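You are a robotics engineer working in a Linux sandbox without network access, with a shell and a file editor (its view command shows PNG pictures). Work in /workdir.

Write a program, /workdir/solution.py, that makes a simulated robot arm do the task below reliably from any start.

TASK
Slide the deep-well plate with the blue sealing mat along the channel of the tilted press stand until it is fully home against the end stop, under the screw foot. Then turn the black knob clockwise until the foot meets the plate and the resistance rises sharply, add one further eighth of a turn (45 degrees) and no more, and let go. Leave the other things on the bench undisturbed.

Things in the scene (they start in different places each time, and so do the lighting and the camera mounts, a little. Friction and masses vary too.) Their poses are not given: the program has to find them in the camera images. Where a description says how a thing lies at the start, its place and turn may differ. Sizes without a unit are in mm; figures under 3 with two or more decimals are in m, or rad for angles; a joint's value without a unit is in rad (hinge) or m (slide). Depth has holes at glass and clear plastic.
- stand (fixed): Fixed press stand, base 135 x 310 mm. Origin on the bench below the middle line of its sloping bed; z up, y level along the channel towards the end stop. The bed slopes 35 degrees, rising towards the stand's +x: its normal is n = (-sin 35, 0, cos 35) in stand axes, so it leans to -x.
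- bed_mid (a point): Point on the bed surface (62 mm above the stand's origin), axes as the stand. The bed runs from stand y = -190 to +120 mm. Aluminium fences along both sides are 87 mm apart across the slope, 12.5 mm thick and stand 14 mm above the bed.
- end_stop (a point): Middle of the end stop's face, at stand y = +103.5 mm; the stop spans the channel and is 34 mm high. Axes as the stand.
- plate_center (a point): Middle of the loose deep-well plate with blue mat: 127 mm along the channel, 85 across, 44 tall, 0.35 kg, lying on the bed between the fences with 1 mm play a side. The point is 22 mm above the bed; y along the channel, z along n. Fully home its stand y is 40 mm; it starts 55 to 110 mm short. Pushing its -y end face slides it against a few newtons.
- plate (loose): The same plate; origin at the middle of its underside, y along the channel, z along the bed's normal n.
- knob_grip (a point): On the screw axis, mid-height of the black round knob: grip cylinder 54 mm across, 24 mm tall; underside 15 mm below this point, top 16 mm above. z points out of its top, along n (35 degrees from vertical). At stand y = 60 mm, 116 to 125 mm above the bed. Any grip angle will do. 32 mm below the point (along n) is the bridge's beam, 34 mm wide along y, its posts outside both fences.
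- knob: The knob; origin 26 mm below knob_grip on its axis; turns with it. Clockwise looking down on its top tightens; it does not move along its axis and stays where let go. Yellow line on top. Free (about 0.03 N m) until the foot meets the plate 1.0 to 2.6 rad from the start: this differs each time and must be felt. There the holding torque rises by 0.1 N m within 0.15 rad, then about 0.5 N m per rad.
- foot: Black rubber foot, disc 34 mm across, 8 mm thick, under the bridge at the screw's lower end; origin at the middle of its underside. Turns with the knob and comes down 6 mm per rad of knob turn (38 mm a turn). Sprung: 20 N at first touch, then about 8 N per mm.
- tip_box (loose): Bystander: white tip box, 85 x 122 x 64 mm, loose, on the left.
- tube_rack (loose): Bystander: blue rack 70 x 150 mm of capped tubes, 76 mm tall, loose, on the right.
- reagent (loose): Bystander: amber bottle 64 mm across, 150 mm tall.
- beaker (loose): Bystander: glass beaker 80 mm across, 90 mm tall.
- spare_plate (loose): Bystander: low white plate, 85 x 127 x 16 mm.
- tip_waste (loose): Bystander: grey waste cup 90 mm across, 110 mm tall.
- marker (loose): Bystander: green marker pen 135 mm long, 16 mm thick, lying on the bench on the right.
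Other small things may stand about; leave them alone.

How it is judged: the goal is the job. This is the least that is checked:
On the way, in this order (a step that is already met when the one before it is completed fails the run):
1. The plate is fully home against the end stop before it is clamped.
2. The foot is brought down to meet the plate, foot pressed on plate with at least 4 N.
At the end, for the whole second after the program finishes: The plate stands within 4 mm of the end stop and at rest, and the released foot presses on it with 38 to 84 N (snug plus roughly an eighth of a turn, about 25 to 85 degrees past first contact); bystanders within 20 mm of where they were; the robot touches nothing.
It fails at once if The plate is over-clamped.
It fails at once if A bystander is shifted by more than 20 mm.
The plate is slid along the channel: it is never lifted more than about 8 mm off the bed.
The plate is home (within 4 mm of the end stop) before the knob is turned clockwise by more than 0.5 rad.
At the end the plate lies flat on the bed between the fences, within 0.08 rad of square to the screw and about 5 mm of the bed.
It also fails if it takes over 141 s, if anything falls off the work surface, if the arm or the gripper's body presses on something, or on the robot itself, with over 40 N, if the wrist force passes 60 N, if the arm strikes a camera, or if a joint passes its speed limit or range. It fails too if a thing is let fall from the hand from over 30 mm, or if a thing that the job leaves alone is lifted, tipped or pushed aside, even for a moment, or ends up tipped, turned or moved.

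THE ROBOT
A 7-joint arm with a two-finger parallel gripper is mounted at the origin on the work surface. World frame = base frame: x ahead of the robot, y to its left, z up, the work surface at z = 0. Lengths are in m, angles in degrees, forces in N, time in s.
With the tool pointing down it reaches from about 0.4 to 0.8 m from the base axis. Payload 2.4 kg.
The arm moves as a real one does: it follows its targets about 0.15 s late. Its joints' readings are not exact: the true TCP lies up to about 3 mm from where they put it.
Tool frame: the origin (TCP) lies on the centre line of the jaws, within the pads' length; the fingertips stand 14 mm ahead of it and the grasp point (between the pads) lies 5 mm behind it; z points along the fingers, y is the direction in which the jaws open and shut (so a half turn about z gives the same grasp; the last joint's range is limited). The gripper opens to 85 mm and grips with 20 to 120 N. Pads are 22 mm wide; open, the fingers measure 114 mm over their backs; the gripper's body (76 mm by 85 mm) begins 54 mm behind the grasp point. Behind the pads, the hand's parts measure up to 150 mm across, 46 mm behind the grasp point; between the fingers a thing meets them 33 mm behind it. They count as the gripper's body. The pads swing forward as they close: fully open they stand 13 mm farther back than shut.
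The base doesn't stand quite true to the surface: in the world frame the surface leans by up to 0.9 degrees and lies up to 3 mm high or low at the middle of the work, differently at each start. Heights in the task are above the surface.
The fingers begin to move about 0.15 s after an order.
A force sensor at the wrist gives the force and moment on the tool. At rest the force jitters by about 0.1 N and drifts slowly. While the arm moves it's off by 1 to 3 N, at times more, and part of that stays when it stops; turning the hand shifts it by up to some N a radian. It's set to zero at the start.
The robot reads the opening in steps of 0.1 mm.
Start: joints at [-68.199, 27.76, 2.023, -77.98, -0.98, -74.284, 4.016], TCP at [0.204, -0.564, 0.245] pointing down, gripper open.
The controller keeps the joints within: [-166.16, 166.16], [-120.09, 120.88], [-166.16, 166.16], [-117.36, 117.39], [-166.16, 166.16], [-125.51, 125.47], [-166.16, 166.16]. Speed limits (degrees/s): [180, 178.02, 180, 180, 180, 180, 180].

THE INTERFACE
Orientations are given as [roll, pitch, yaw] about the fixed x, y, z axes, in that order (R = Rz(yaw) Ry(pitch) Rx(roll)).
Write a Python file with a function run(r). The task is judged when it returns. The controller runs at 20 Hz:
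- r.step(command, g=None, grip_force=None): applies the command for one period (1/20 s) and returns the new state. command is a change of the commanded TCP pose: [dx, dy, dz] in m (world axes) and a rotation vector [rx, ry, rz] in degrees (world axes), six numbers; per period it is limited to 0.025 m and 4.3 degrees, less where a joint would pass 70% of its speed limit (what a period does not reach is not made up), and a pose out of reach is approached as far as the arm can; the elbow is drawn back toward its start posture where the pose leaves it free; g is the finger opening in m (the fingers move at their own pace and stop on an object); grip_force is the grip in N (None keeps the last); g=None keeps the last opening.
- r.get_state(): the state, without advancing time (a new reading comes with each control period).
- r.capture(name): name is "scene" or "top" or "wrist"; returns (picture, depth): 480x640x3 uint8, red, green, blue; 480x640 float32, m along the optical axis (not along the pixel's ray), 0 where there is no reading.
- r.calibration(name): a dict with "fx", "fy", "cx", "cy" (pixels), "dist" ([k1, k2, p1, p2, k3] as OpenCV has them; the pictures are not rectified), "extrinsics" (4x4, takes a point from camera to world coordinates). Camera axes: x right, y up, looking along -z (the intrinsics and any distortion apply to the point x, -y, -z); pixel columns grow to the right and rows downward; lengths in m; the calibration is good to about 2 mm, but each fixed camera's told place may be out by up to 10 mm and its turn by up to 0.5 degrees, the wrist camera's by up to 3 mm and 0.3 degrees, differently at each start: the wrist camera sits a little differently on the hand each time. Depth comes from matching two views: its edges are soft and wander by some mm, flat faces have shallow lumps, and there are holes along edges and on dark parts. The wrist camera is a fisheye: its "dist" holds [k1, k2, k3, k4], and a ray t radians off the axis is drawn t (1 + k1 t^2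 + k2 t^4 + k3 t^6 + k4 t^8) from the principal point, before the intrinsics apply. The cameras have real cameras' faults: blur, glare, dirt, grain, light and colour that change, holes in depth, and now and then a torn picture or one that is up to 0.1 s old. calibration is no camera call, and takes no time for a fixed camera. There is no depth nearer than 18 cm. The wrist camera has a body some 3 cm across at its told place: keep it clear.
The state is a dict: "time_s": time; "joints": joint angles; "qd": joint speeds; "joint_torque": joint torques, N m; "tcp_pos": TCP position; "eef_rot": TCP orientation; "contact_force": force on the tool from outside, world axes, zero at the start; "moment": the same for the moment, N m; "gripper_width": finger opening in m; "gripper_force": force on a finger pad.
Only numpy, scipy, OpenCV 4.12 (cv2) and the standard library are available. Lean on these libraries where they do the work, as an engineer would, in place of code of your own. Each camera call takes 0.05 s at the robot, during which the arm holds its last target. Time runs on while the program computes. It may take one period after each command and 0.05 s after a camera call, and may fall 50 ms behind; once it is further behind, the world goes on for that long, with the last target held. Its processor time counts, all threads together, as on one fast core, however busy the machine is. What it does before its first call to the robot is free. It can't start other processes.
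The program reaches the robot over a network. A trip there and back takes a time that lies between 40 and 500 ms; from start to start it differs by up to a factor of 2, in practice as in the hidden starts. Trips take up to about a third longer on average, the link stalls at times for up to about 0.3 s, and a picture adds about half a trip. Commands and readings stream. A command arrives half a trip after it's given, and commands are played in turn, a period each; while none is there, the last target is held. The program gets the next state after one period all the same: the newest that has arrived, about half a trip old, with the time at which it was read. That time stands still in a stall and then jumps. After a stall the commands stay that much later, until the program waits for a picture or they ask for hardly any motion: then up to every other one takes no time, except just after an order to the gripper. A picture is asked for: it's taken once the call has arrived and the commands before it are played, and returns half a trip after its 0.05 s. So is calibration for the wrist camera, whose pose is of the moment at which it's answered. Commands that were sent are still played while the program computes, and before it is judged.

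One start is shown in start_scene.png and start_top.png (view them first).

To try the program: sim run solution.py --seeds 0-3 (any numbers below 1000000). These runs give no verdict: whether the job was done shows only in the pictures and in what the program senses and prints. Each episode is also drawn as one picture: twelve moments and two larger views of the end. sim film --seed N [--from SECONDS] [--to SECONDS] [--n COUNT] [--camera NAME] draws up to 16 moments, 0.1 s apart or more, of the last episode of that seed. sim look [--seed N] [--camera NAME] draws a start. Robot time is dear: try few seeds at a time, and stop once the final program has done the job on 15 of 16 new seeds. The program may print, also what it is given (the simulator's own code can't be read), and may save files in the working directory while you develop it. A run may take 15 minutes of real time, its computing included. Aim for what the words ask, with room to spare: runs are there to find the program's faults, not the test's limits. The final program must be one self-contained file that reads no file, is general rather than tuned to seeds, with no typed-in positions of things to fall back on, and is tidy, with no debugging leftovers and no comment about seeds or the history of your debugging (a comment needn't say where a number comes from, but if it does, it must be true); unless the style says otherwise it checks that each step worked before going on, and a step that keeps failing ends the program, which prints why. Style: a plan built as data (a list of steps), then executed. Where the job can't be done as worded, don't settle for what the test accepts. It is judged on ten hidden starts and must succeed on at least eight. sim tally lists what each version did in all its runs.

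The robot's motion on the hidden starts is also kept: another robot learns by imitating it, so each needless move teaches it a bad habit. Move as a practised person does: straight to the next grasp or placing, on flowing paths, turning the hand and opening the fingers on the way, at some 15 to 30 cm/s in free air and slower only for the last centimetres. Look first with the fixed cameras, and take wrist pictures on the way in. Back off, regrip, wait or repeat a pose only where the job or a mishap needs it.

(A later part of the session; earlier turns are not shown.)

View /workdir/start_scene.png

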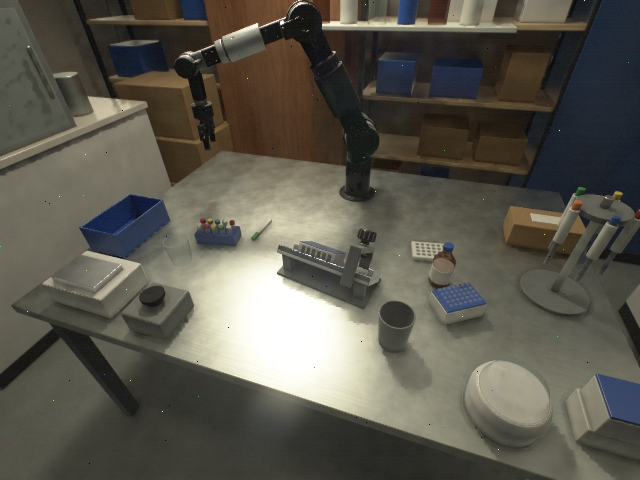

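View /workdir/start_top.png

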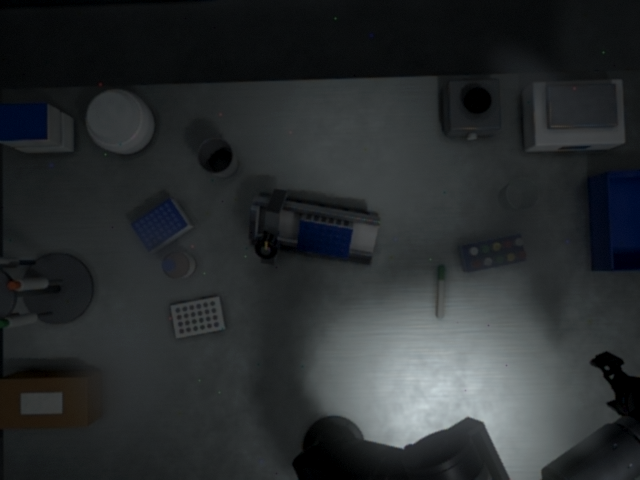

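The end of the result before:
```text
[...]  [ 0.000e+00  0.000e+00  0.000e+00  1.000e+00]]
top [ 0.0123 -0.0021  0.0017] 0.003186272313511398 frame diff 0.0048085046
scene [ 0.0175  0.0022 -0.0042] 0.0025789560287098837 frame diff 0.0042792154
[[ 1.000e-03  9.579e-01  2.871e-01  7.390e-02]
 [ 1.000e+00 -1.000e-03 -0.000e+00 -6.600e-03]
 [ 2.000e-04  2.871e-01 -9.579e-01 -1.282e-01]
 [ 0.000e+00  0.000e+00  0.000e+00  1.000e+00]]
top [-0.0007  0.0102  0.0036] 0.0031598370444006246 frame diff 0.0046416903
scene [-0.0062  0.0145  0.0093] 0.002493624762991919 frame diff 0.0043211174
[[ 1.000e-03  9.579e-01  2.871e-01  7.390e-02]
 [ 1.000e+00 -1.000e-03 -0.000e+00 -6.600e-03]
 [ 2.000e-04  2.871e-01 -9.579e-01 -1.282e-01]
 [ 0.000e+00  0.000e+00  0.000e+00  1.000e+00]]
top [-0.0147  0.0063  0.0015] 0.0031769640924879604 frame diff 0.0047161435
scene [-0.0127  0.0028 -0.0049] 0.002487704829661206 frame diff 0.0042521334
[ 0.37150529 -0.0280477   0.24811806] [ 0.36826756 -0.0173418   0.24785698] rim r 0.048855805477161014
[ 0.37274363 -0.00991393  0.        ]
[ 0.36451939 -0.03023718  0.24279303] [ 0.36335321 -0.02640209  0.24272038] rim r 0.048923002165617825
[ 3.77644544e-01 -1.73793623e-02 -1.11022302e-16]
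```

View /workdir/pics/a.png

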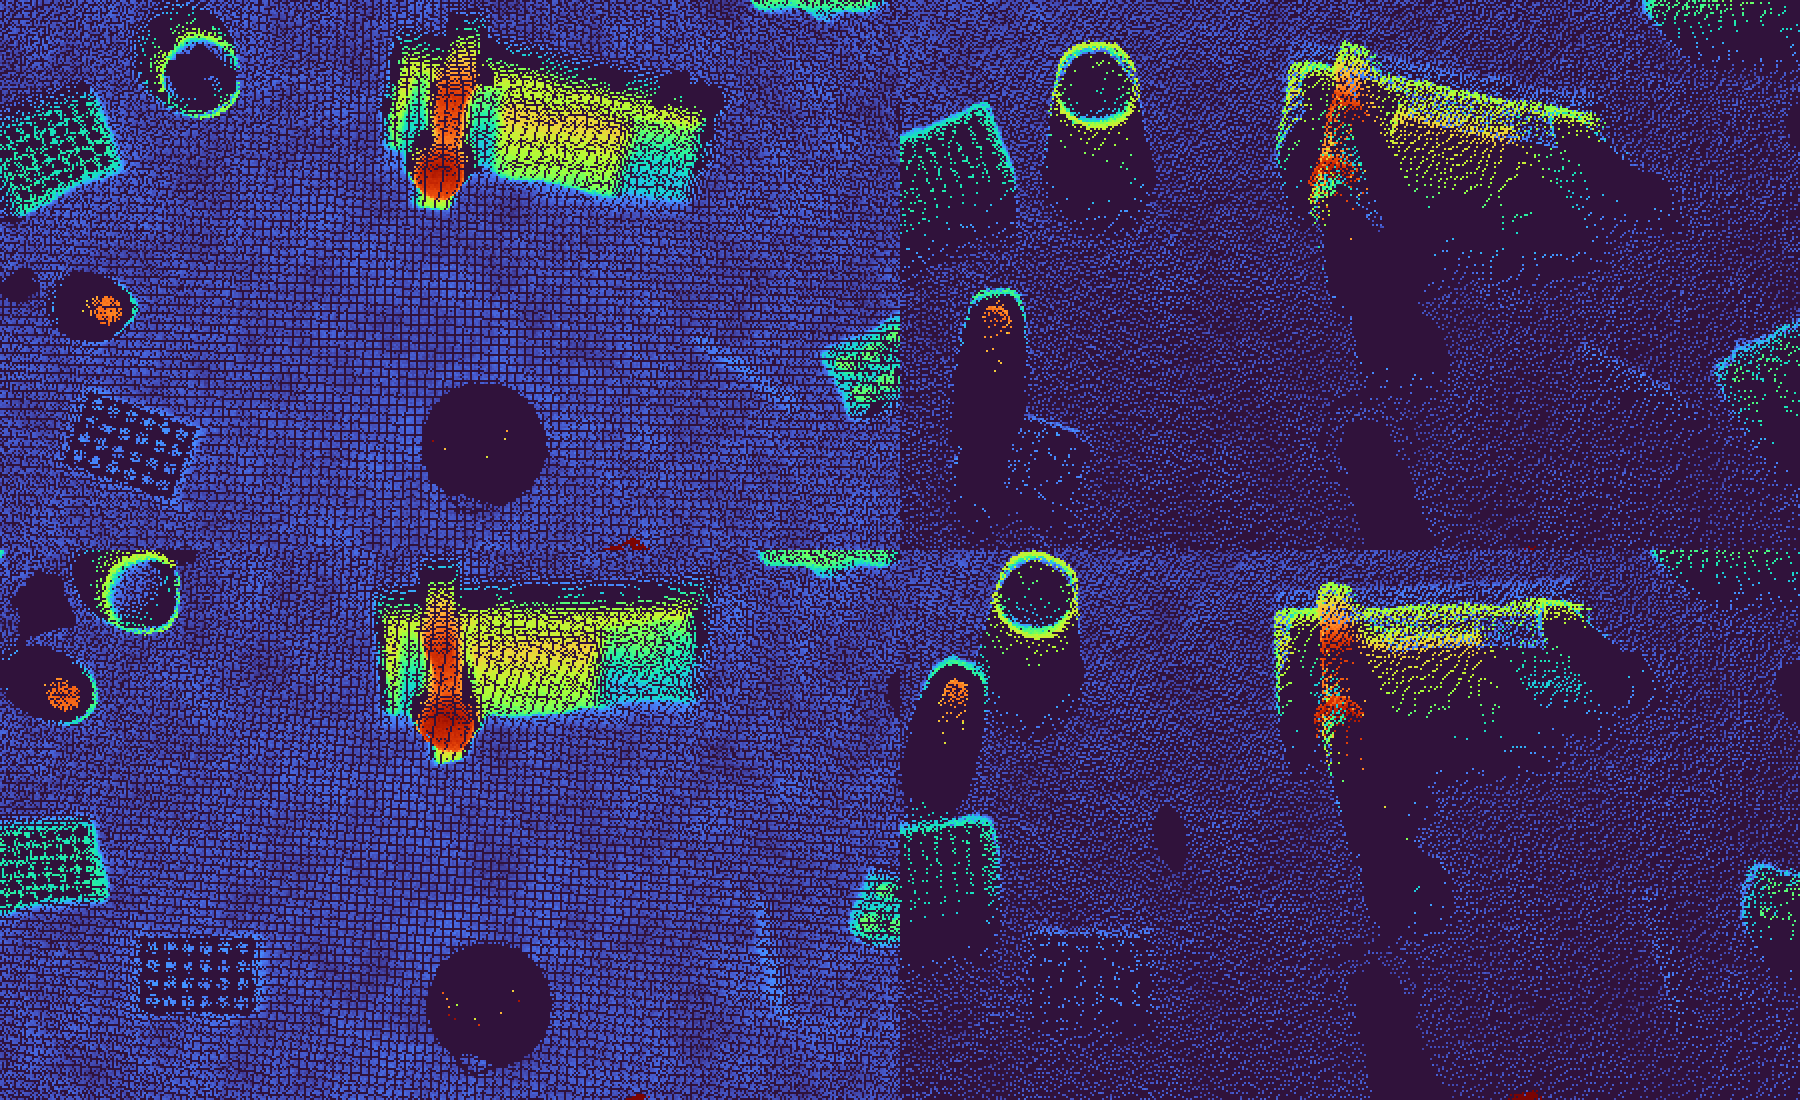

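```bash
cd /workdir; for s in $(seq 4 23); do p=$(sim look --seed $s --camera scene | awk '{print $2}'); cp $p data/look_s$s.png; done; python3 -c "
import cv2,numpy as np
I=[cv2.imread(f'data/look_s{s}.png')[120:400,60:560] for s in range(4,24)]
I=[np.clip(i*(120/i.mean()),0,255).astype(np.uint8) for i in I]
cv2.imwrite('pics/a.png',np.vstack([np.hstack(I[k:k+4]) for k in range(0,20,4)]))"
```

View /workdir/pics/a.png

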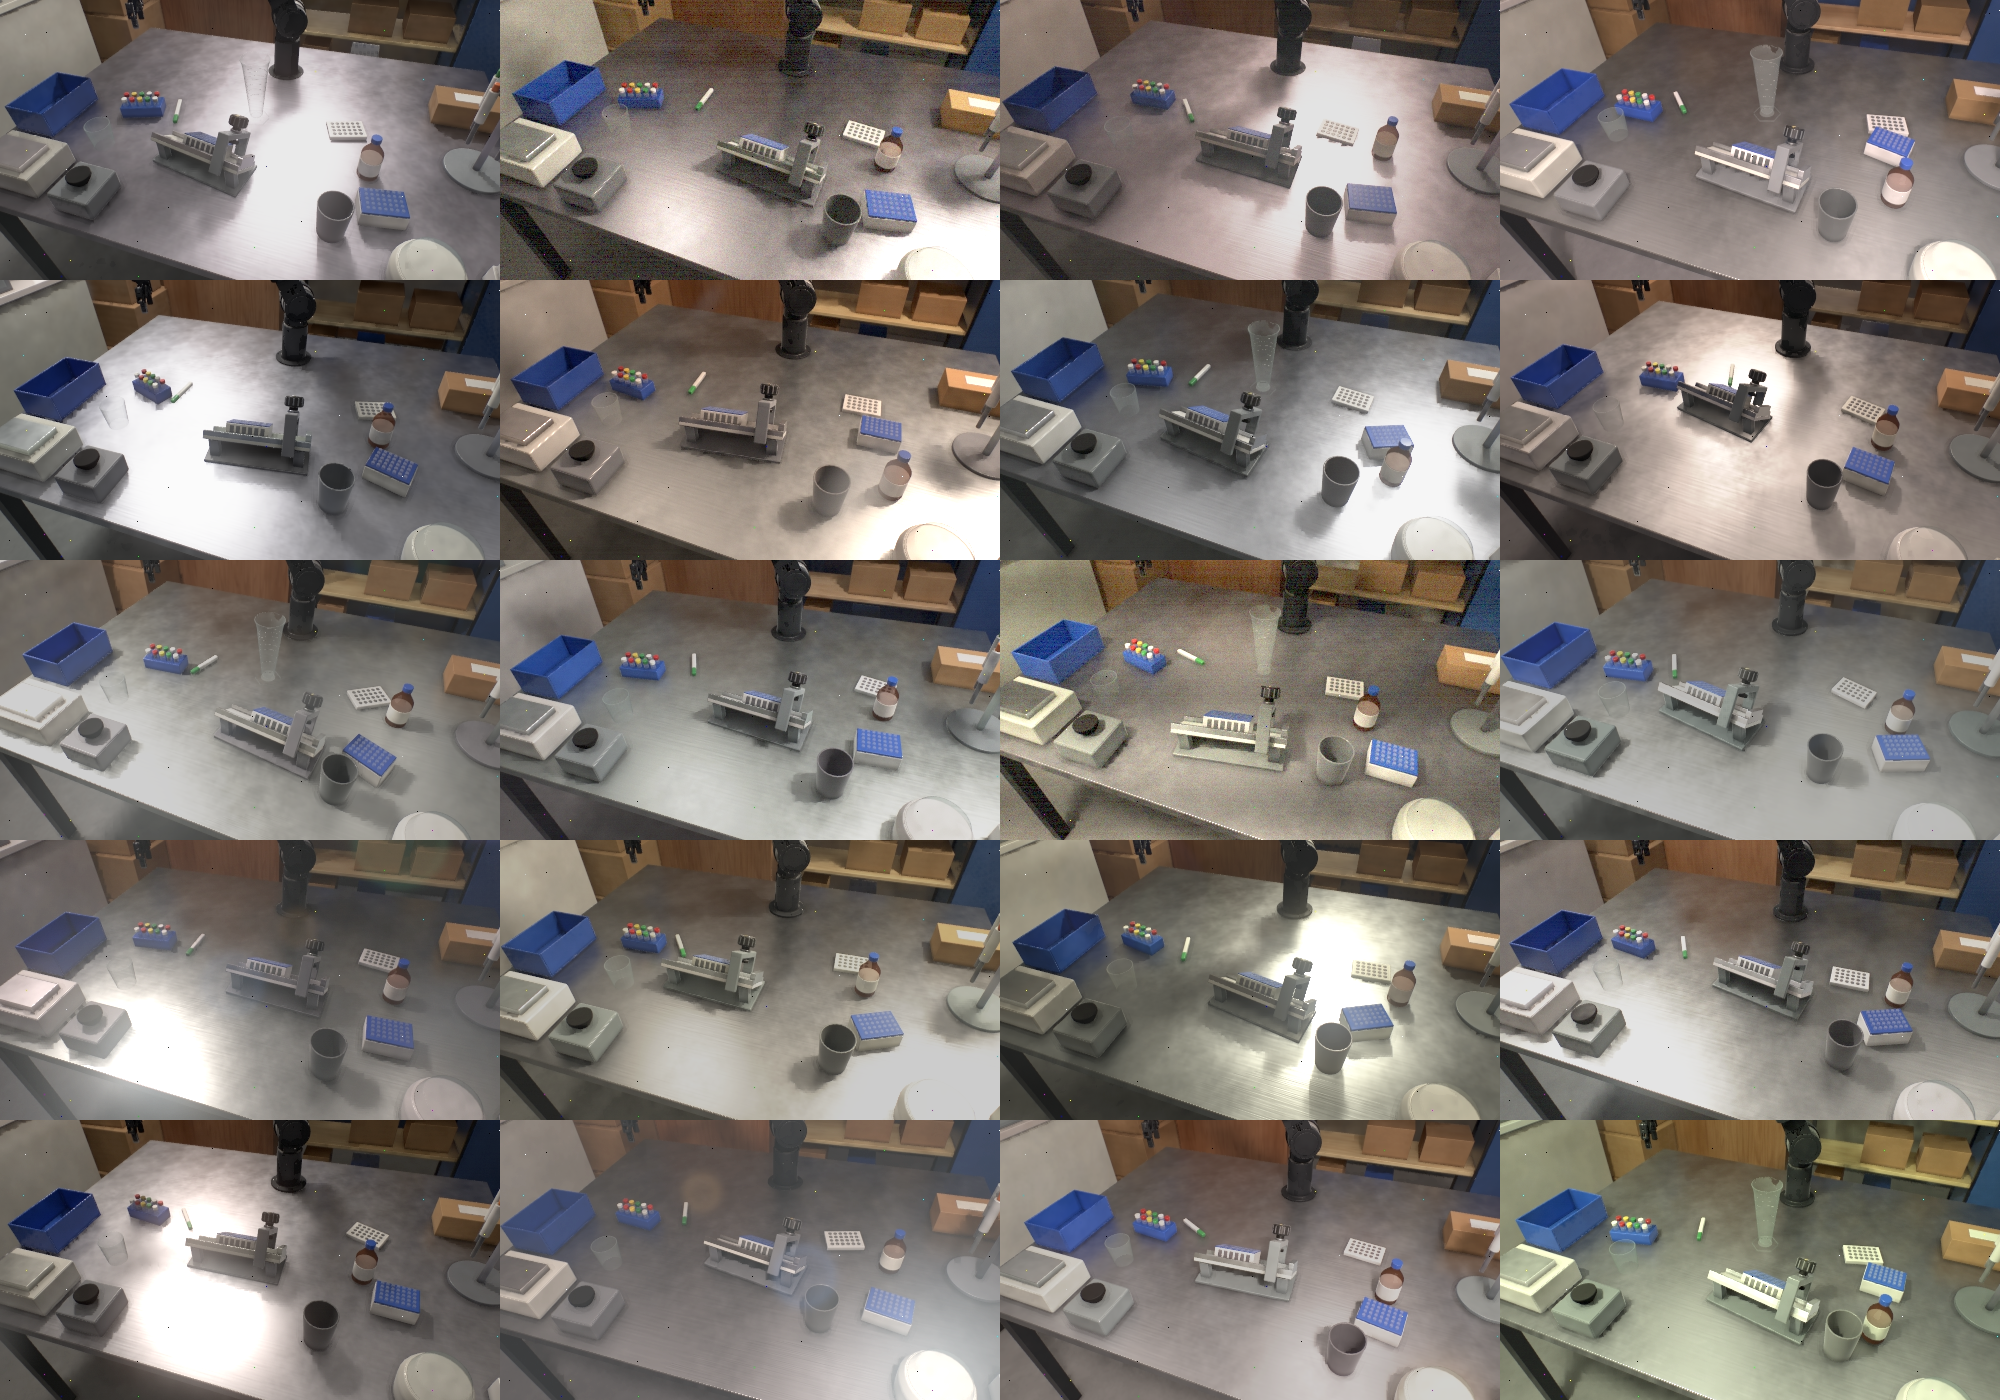

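```bash
cd /workdir; cat > dev/per.py <<'E'
import numpy as np, cv2
from scipy.optimize import least_squares
from scipy.spatial.transform import Rotation as Rot
SLOPE=np.radians(35)
def frame(rot,pos):
    T=np.eye(4);T[:3,:3]=rot.as_matrix();T[:3,3]=pos;return T
def apply(T,p): return np.asarray(p)@T[:3,:3].T+T[:3,3]
BED=frame(Rot.from_euler('y',-SLOPE),[0,0,0.062])
def cloud(depth,cal,pose,fisheye=False):
    v,u=np.nonzero(depth>0)
    K=np.array([[cal['fx'],0,cal['cx']],[0,cal['fy'],cal['cy']],[0,0,1]])
    px=np.c_[u,v].astype(float)[:,None]
    xy=(cv2.fisheye.undistortPoints if fisheye else cv2.undistortPoints)(px,K,np.asarray(cal['dist'],float))[:,0]
    d=depth[v,u]
    return apply(pose,np.c_[xy[:,0]*d,-xy[:,1]*d,-d]),v,u
def boxes(py,h):
    return np.array([[[-.056,-.19,-.012],[.056,.12,0]],
      [[-.056,-.19,0],[-.0435,.12,.014]],[[.0435,-.19,0],[.056,.12,.014]],
      [[-.0435,.1035,0],[.0435,.118,.034]],
      [[-.0425,py-.0635,0],[.0425,py+.0635,.044]],
      [[-.075,.043,h-.05],[.075,.077,h-.032]],
      [[-.075,.043,-.012],[-.058,.077,h-.032]],[[.058,.043,-.012],[.075,.077,h-.032]]])
def sdf(p,py,h):
    b=boxes(py,h); q=abs(p[:,None]-b.mean(1))-(b[:,1]-b[:,0])/2
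    k=np.c_[np.hypot(p[:,0],p[:,1]-.06)-.027,abs(p[:,2]-h)-.0155,np.full(len(p),-1.)]
    q=np.concatenate([q,k[:,None]],1)
    return (np.linalg.norm(np.maximum(q,0),axis=2)+np.minimum(q.max(2),0)).min(1)
def bench(P):
    Q=P[(abs(P[:,2])<.03)][::7]
    A=np.c_[Q[:,:2],np.ones(len(Q))]
    c=least_squares(lambda c:A@c-Q[:,2],np.zeros(3),jac=lambda c:A,loss='cauchy',f_scale=.003).x
    return frame(Rot.from_euler('xy',[np.arctan(c[1]),-np.arctan(c[0])]),[0,0,c[2]])
CELL=.005
def hmap(p,lo,shape):
    ij=((p[:,:2]-lo)/CELL).astype(int); ok=((ij>=0)&(ij<shape)).all(1)
    H=np.zeros(shape,np.float32); np.maximum.at(H,tuple(ij[ok].T),p[ok,2]); return H
def coarse(P):
    lo=np.array([.15,-.55]); H=hmap(P,lo,(170,220))
    g=np.mgrid[-.08:.08:.004,-.192:.124:.004,-.012:.14:.004].reshape(3,-1).T
    M=apply(BED,g[sdf(g,-.04,.12)<0])
    T=hmap(M,np.array([-.22,-.22]),(88,88))
    best=[]
    for a in range(-180,180,5):
        t=cv2.warpAffine(T,cv2.getRotationMatrix2D((43.5,43.5),a,1),(88,88))
        s,_,loc,_=cv2.minMaxLoc(cv2.matchTemplate(H,t,cv2.TM_SQDIFF)); 
        _,s,_,loc=cv2.minMaxLoc(cv2.matchTemplate(H,t,cv2.TM_CCOEFF_NORMED))
        best.append((s,a,loc))
    s,a,loc=max(best)
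    return s,np.array([lo[0]+loc[1]*CELL+.22,lo[1]+loc[0]*CELL+.22,np.radians(a)])
def fit(P,B,x0):
    Q=apply(np.linalg.inv(B),P); Q=Q[Q[:,2]>.03]
    def T(x): return frame(Rot.from_euler('z',x[2]),[x[0],x[1],x[5]])@BED
    def res(x,Q): return sdf(apply(np.linalg.inv(T(x)),Q),x[3],x[4])
    Q=Q[np.hypot(*(Q[:,:2]-x0[:2]).T)<.22]
    Q=Q[abs(res(x0,Q))<.025]; Q=Q[::max(1,len(Q)//2500)]
    s=least_squares(res,x0,args=(Q,),loss='cauchy',f_scale=.003,x_scale=[1,1,8,1,1,1],max_nfev=25)
    return s.x,B@T(s.x),np.mean(abs(s.fun)<.004)
def locate(depth,cal):
    P,_,_=cloud(depth,cal,cal['extrinsics']); P=P[(P[:,0]>.2)&(P[:,0]<.85)&(abs(P[:,1])<.5)]
    B=bench(P); s,x=coarse(apply(np.linalg.inv(B),P))
    return (s,)+fit(P,B,np.r_[x,-.04,.12,0])+(P,)
E
cat > dev/t1.py <<'E'
import sys;sys.path.insert(0,'dev')
from per import *
import pickle,glob,time
import matplotlib; 
E
python3 dev/t1.py; cat > dev/t1.py <<'E'
import sys;sys.path.insert(0,'dev')
from per import *
import pickle,glob,time
A=[]
for f in sorted(glob.glob('data/g*.pkl')):
    d=pickle.load(open(f,'rb'))
    for k in range(3):
        t=time.time();s,x,T,q,P=locate(d['top'][k][1],d['top_cal']);print(round(s,2),np.round(x,4),round(q,2),round(time.time()-t,2))
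        P2=cloud(d['scene'][k][1],d['scene_cal'],d['scene_cal']['extrinsics'])[0];P2=P2[(P2[:,0]>.2)&(P2[:,0]<.85)&(abs(P2[:,1])<.5)]
        x2,T2,q=fit(P2,bench(P2),x);print('     ',np.round(x2,4),q)
        A.append((apply(np.linalg.inv(T),P),apply(np.linalg.inv(T2),P2)))
rows=[]
for j in (0,1):
  P=np.vstack([a[j] for a in A]); row=[]
  for lo,hi in ((.05,.07),(-.18,-.14),(.105,.118)):
    im=np.full((600,600,3),255,np.uint8)
    for k in range(0,600,30): im[k]=220;im[:,k]=220
    im[450]=100;im[:,300]=100
    Q=P[(P[:,1]>lo)&(P[:,1]<hi)&(abs(P[:,0])<.099)&(P[:,2]>-.049)&(P[:,2]<.149)]
    im[(450-Q[:,2]*3000).astype(int),(300+Q[:,0]*3000).astype(int)]=(200,0,0);row.append(im)
  rows.append(np.hstack(row))
cv2.imwrite('pics/a.png',np.vstack(rows))
E
python3 dev/t1.py
```

View /workdir/pics/a.png

```text
0.94 [ 0.6791 -0.0604 -0.182  -0.0523  0.1195 -0.0018] 0.76 1.05
      [ 0.6696 -0.0516 -0.1736 -0.0539  0.1156 -0.0009] 0.8040917544947304
0.94 [ 0.6799 -0.0604 -0.18   -0.0548  0.121  -0.0018] 0.73 1.1
      [ 6.695e-01 -5.170e-02 -1.789e-01 -5.320e-02  1.152e-01 -6.000e-04] 0.7910353535353535
0.94 [ 0.6807 -0.06   -0.1876 -0.0546  0.1194 -0.0019] 0.74 0.79
      [ 0.681  -0.0547 -0.2108 -0.0534  0.1174  0.005 ] 0.5865834633385335
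0.94 [ 0.6932 -0.0546  0.0278 -0.0291  0.1219 -0.001 ] 0.74 1.07
      [ 0.696  -0.0471  0.0296 -0.031   0.1202 -0.001 ] 0.8157156220767072
0.94 [ 0.6929 -0.0547  0.0474 -0.0271  0.1209 -0.0007] 0.75 0.88
      [ 0.6962 -0.0473  0.0216 -0.0283  0.1203 -0.0011] 0.8198482932996207
0.94 [ 0.6925 -0.0545  0.0404 -0.0289  0.1208 -0.0007] 0.77 0.86
      [ 0.696  -0.0473  0.0273 -0.0322  0.1199 -0.0008] 0.8122486854314878
0.92 [ 0.6357  0.0711 -0.2284 -0.0379  0.1228 -0.0013] 0.75 0.81
      [ 6.219e-01  6.820e-02 -2.291e-01 -3.920e-02  1.218e-01 -3.000e-04] 0.793157564344005
0.92 [ 0.6365  0.0726 -0.2369 -0.0407  0.1232 -0.001 ] 0.77 0.79
      [ 0.6315  0.0656 -0.3066 -0.0382  0.1267  0.0021] 0.5508870214752568
0.92 [ 6.358e-01  7.090e-02 -2.235e-01 -3.910e-02  1.230e-01 -4.000e-04] 0.76 0.8
      [ 0.6224  0.0678 -0.2294 -0.038   0.1221 -0.0008] 0.7958929682638457
0.9 [ 0.5778  0.1589  0.1877 -0.0392  0.1225 -0.0007] 0.76 0.82
      [ 0.5945  0.1428  0.1813 -0.0408  0.1258 -0.0024] 0.8193430656934306
0.91 [ 0.5782  0.1583  0.1787 -0.0383  0.123  -0.0008] 0.75 1.28
      [ 0.5949  0.1426  0.1815 -0.0408  0.1253 -0.0022] 0.8122550765942287
0.92 [ 0.5785  0.1564  0.1761 -0.0365  0.1224 -0.0013] 0.75 1.06
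      [ 0.5946  0.1421  0.1781 -0.0433  0.1249 -0.0019] 0.8118067978533094
Traceback (most recent call last):
  File "/workdir/dev/t1.py", line 4, in <module>
    import matplotlib;
    ^^^^^^^^^^^^^^^^^
ModuleNotFoundError: No module named 'matplotlib'
```

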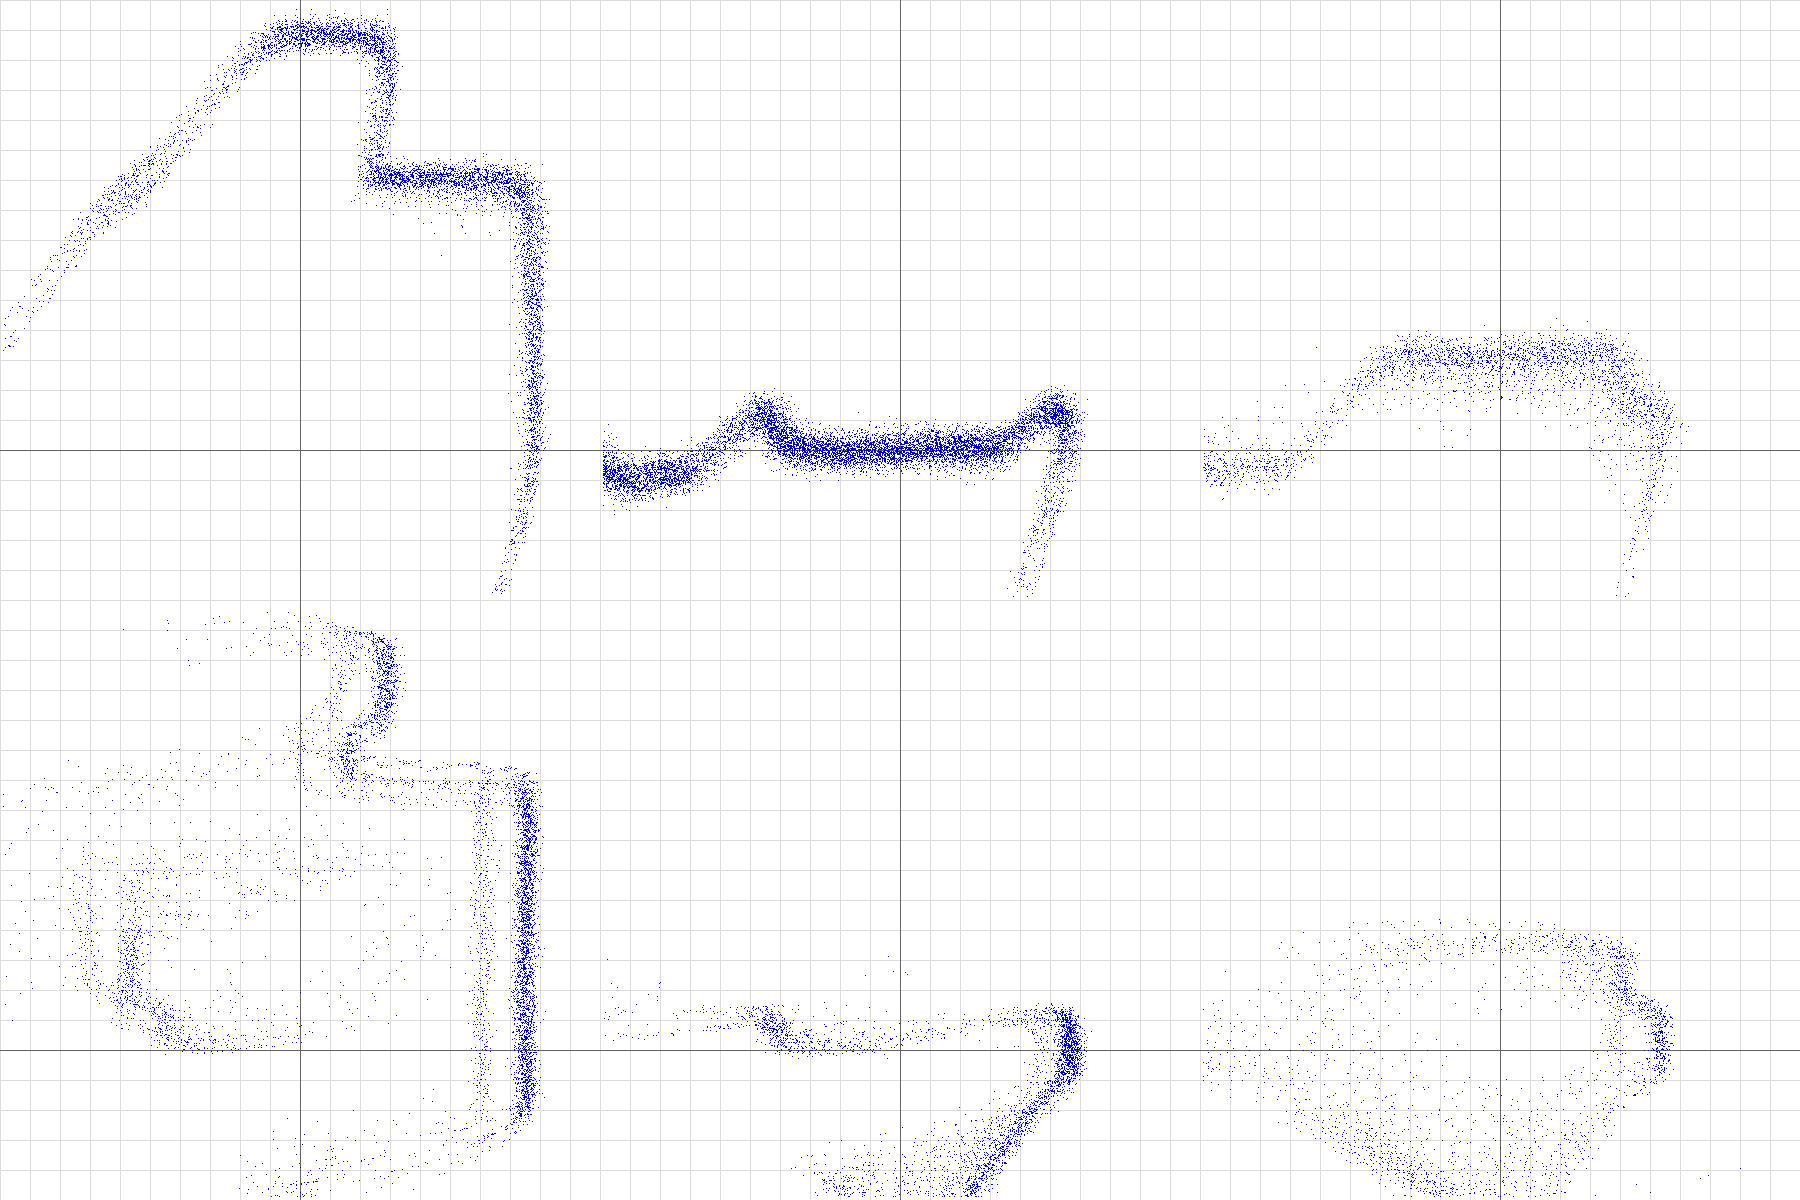

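```bash
cd /workdir; cat > dev/mot.py <<'E'
from scipy.interpolate import BPoly
from scipy.spatial.transform import Slerp
import pickle,time
DT=.05
def pose_of(s): return frame(Rot.from_euler('xyz',s['eef_rot'],degrees=True),s['tcp_pos'])
def rot(T): return Rot.from_matrix(T[:3,:3])
def tool(bed,p,lean=0,turn=0):
    return bed@frame(Rot.from_euler('x',lean,degrees=True)*Rot.from_matrix([[0,1,0],[1,0,0],[0,0,-1]])*Rot.from_euler('z',turn,degrees=True),p)
class Arm:
    def __init__(s,r): s.r=r; s.state=r.get_state(); s.cmd=pose_of(s.state); s.log=[]
    def step(s,T,g=None,f=None):
        d=np.r_[T[:3,3]-s.cmd[:3,3],(rot(T)*rot(s.cmd).inv()).as_rotvec(degrees=True)]
        s.state=s.r.step(d,g,f); s.cmd=T; s.log.append((T,s.state))
    def glide(s,poses,speed=.25,g=None):
        poses=[s.cmd]+poses; k=np.linspace(0,1,200)
        p=BPoly(np.array([T[:3,3] for T in poses])[:,None],[0,1])(k)
        R=Slerp(np.linspace(0,1,len(poses)),Rot.from_matrix([T[:3,:3] for T in poses]))
        ds=np.maximum(np.linalg.norm(np.diff(p,axis=0),axis=1),(R(k[1:])*R(k[:-1]).inv()).magnitude()*speed/1.2)
        L=np.r_[0,np.cumsum(ds)]
        v=np.minimum(speed,np.sqrt(2*.5*np.minimum(L,L[-1]-L)))
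        t=np.r_[0,np.cumsum(2*ds/(v[1:]+v[:-1]))]
        for u in np.interp(np.linspace(0,t[-1],int(t[-1]/DT)+2)[1:],t,k):
            s.step(frame(R(u),[np.interp(u,k,c) for c in p.T]),g)
def run(r):
    out={}
    out['top_cal']=cal=r.calibration('top'); out['top']=r.capture('top')
    s,x,bed,q,_=locate(out['top'][1],cal); print(s,x,q); out['bed']=bed
    a=Arm(r); view=tool(bed,[0,-.16,.19],20)
    mid=frame(Rot.from_euler('xyz',[180,0,10],degrees=True),(a.cmd[:3,3]+view[:3,3])/2+[.03,0,.04])
    a.glide([mid,view],g=0.0)
    out['w']=[]
    def snap():
        im=r.capture('wrist'); st=r.get_state(); c=r.calibration('wrist'); out['w'].append((im,st,c,a.cmd)); print(st['time_s'],st['joints'].round(1),(st['tcp_pos']-a.cmd[:3,3])*1000)
    snap();snap()
    a.glide([tool(bed,[0,.06,.22],0)],g=.085);snap()
    a.glide([tool(bed,[0,.06,.22],0,180-1)],speed=.25);snap()
    out['log']=a.log
    pickle.dump(out,open('/workdir/data/m_%.3f.pkl'%x[0],'wb'))
E
cat dev/per.py dev/mot.py > dev/run1.py; sim run dev/run1.py --seeds 11; sim run dev/run1.py --seeds 2; ls data pics
```

```text
seed 11: ran (14.93 s, 0.53 s of it while the program computed)
  peaks (forces smoothed over 0.04 s; joint_speed as a share of its limit): {'wrist_N': 1.05, 'joint_speed': 0.69}
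  printed:
    0.9488505721092224 [ 0.48967496 -0.07838943 -0.18456428 -0.01771561  0.11545211 -0.00119577] 0.7909276944065484
    4.8167 [ -33.9    5.2  -20.  -117.3   48.4  -57.3 -166.1] [ 6.78190214  0.75404421 12.85508747]
    5.9667 [ -33.9    5.3  -20.  -117.3   48.3  -57.4 -166.1] [ 6.67967428  1.27009916 12.37047552]
    8.5667 [  60.6   54.5 -104.2 -117.3   80.6  -69.3 -145.2] [ 27.14909511 -52.1463215   20.81455066]
    12.9583 [  68.2   56.3 -104.9 -116.6   80.7  -55.7   41.3] [ 62.62250826 -60.54520478  50.04286794]
seed 11 drawn, picture: /workdir/pics/film_5_11.png
1 run
seed 2: ran (14.79 s, 0.3 s of it while the program computed)
  peaks (forces smoothed over 0.04 s; joint_speed as a share of its limit): {'wrist_N': 0.9, 'joint_speed': 0.64}
  printed:
    0.9429492354393005 [ 0.67907708 -0.06035419 -0.18204216 -0.05231555  0.11952077 -0.00182784] 0.76423886779427
    4.425 [ -52.5   12.9   21.3 -108.7   42.6  -42.8 -146.3] [-0.53209463  0.61248271  0.73652409]
    5.6917 [ -52.5   13.1   21.1 -108.5   42.8  -42.8 -146.5] [-0.01629513  0.07133032  0.61603625]
    8.2333 [  16.     6.9   -7.  -116.6  -21.8  -24.2  -53. ] [-1.80630299 -8.40107224 -0.85385911]
    12.7667 [  50.2   19.3  -45.3 -108.4    3.2  -24.3  108.1] [-1.23798807 -9.43547916 -0.9253614 ]
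seed 2 drawn, picture: /workdir/pics/film_6_2.png
1 run
data:
g0_5041.pkl
g1_5341.pkl
g2_6436.pkl
g3_9310.pkl
look_s10.png
look_s11.png
look_s12.png
look_s13.png
look_s14.png
look_s15.png
look_s16.png
look_s17.png
look_s18.png
look_s19.png
look_s20.png
look_s21.png
look_s22.png
look_s23.png
look_s4.png
look_s5.png
look_s6.png
look_s7.png
look_s8.png
look_s9.png
m_0.490.pkl
m_0.679.pkl

pics:
a.png
b.png
film_5_11.png
film_6_2.png
look_1.png
look_10.png
look_11.png
look_12.png
look_13.png
look_14.png
look_15.png
look_16.png
look_17.png
look_18.png
look_19.png
look_2.png
look_20.png
look_21.png
look_3.png
look_4.png
look_5.png
look_6.png
look_7.png
look_8.png
look_9.png
```

View /workdir/pics/film_5_11.png

```bash
cd /workdir; cat > dev/k.py <<'E'
import sys;sys.path.insert(0,'dev')
from per import *
import pickle,glob
L=[l for f in glob.glob('data/m_*.pkl') for l in pickle.load(open(f,'rb'))['log']][::3]
q=np.radians([s['joints'] for _,s in L]);p=np.array([s['tcp_pos'] for _,s in L]);R=Rot.from_euler('xyz',[s['eef_rot'] for _,s in L],degrees=True)
import itertools
best=[]
for sg in itertools.product([1,-1],repeat=7):
    Rs=[Rot.identity(len(q))]
    for i,a in enumerate('zyzyzyz'): Rs.append(Rs[-1]*Rot.from_euler(a,sg[i]*q[:,i]))
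    D=Rs[-1].inv()*R; best.append(((D*D.mean().inv()).magnitude().mean(),sg,D.mean().as_rotvec(degrees=True)))
best.sort(key=lambda b:b[0]);print(best[:2]);sg=best[0][1]
Rs=[Rot.identity(len(q))]
for i,a in enumerate('zyzyzyz'): Rs.append(Rs[-1]*Rot.from_euler(a,sg[i]*q[:,i]))
A=np.concatenate([r.as_matrix() for r in Rs],2).reshape(-1,24)
c=np.linalg.lstsq(A,p.ravel(),rcond=1e-6)[0];print(c.reshape(8,3).round(4),(A@c-p.ravel()).std())
rows=[]
for f in sorted(glob.glob('data/m_*.pkl')):
  d=pickle.load(open(f,'rb'))
  rows.append(np.hstack([d['w'][0][0][0][...,::-1],cv2.applyColorMap(np.clip((d['w'][0][0][1]-.15)/.3*255,0,255).astype(np.uint8),cv2.COLORMAP_TURBO),d['w'][2][0][0][...,::-1]]))
cv2.imwrite('pics/a.png',np.vstack(rows))
E
python3 dev/k.py
```

View /workdir/pics/a.png

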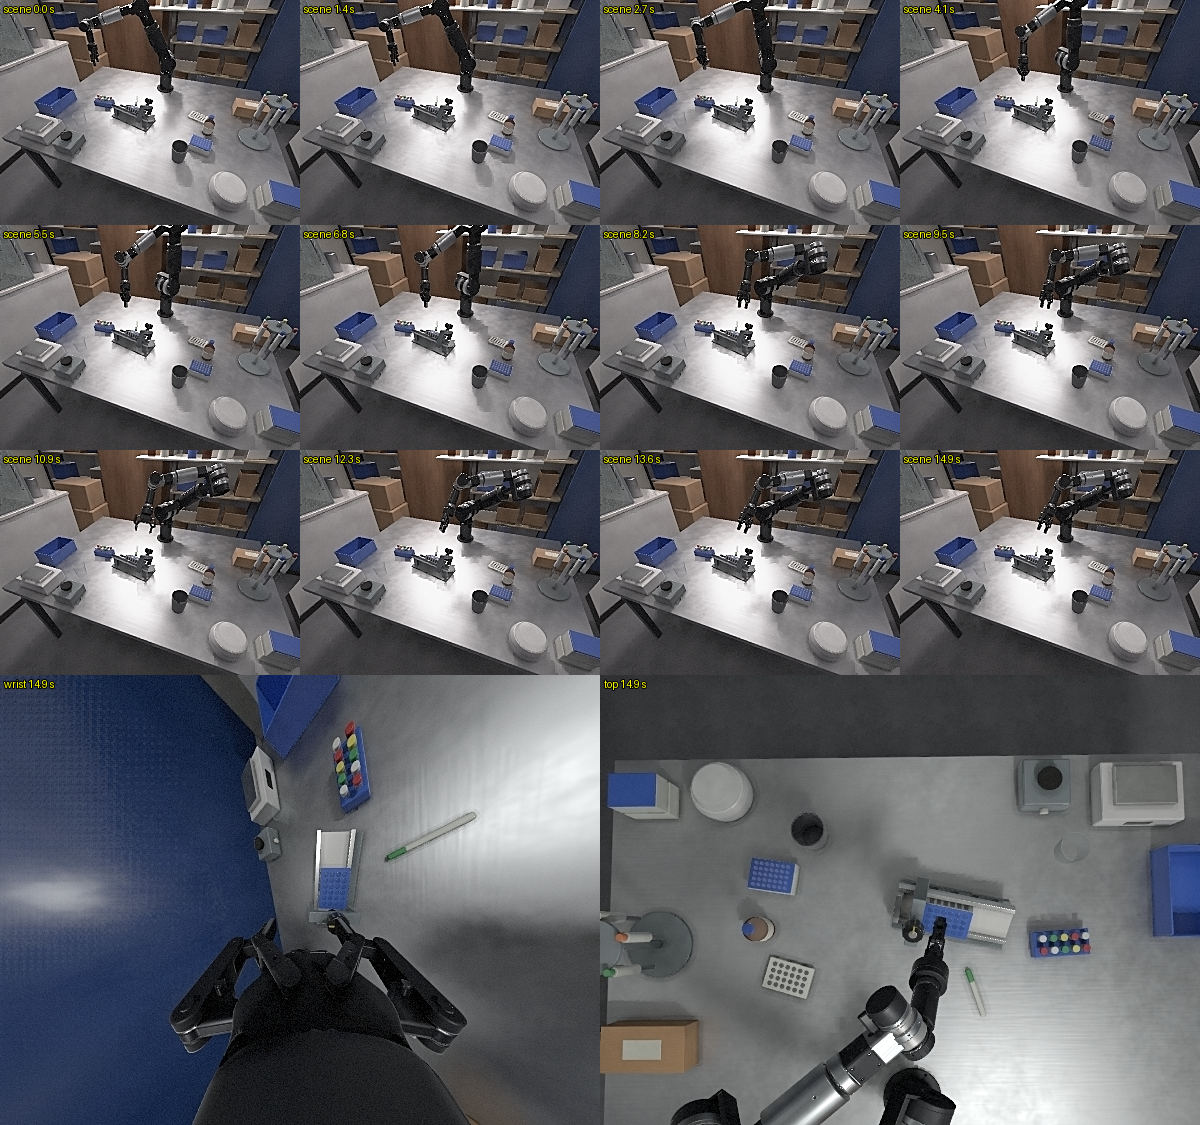

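```text
[(np.float64(1.0544312570210818e-15), (1, 1, 1, -1, 1, -1, 1), array([ 2.48979804e-15, -7.99205573e-14,  1.79965088e+02])), (np.float64(0.6233622984350059), (1, 1, 1, 1, -1, -1, -1), array([-165.09879421,   21.69522707,    2.60869706]))]
[[-0.     -0.      0.1338]
 [-0.      0.0382  0.1338]
 [-0.      0.0382  0.2199]
 [ 0.     -0.0322  0.2199]
 [-0.     -0.0322  0.2033]
 [ 0.     -0.0232  0.2033]
 [-0.     -0.0231  0.1502]
 [-0.      0.      0.1502]] 2.3449309060797577e-16
```

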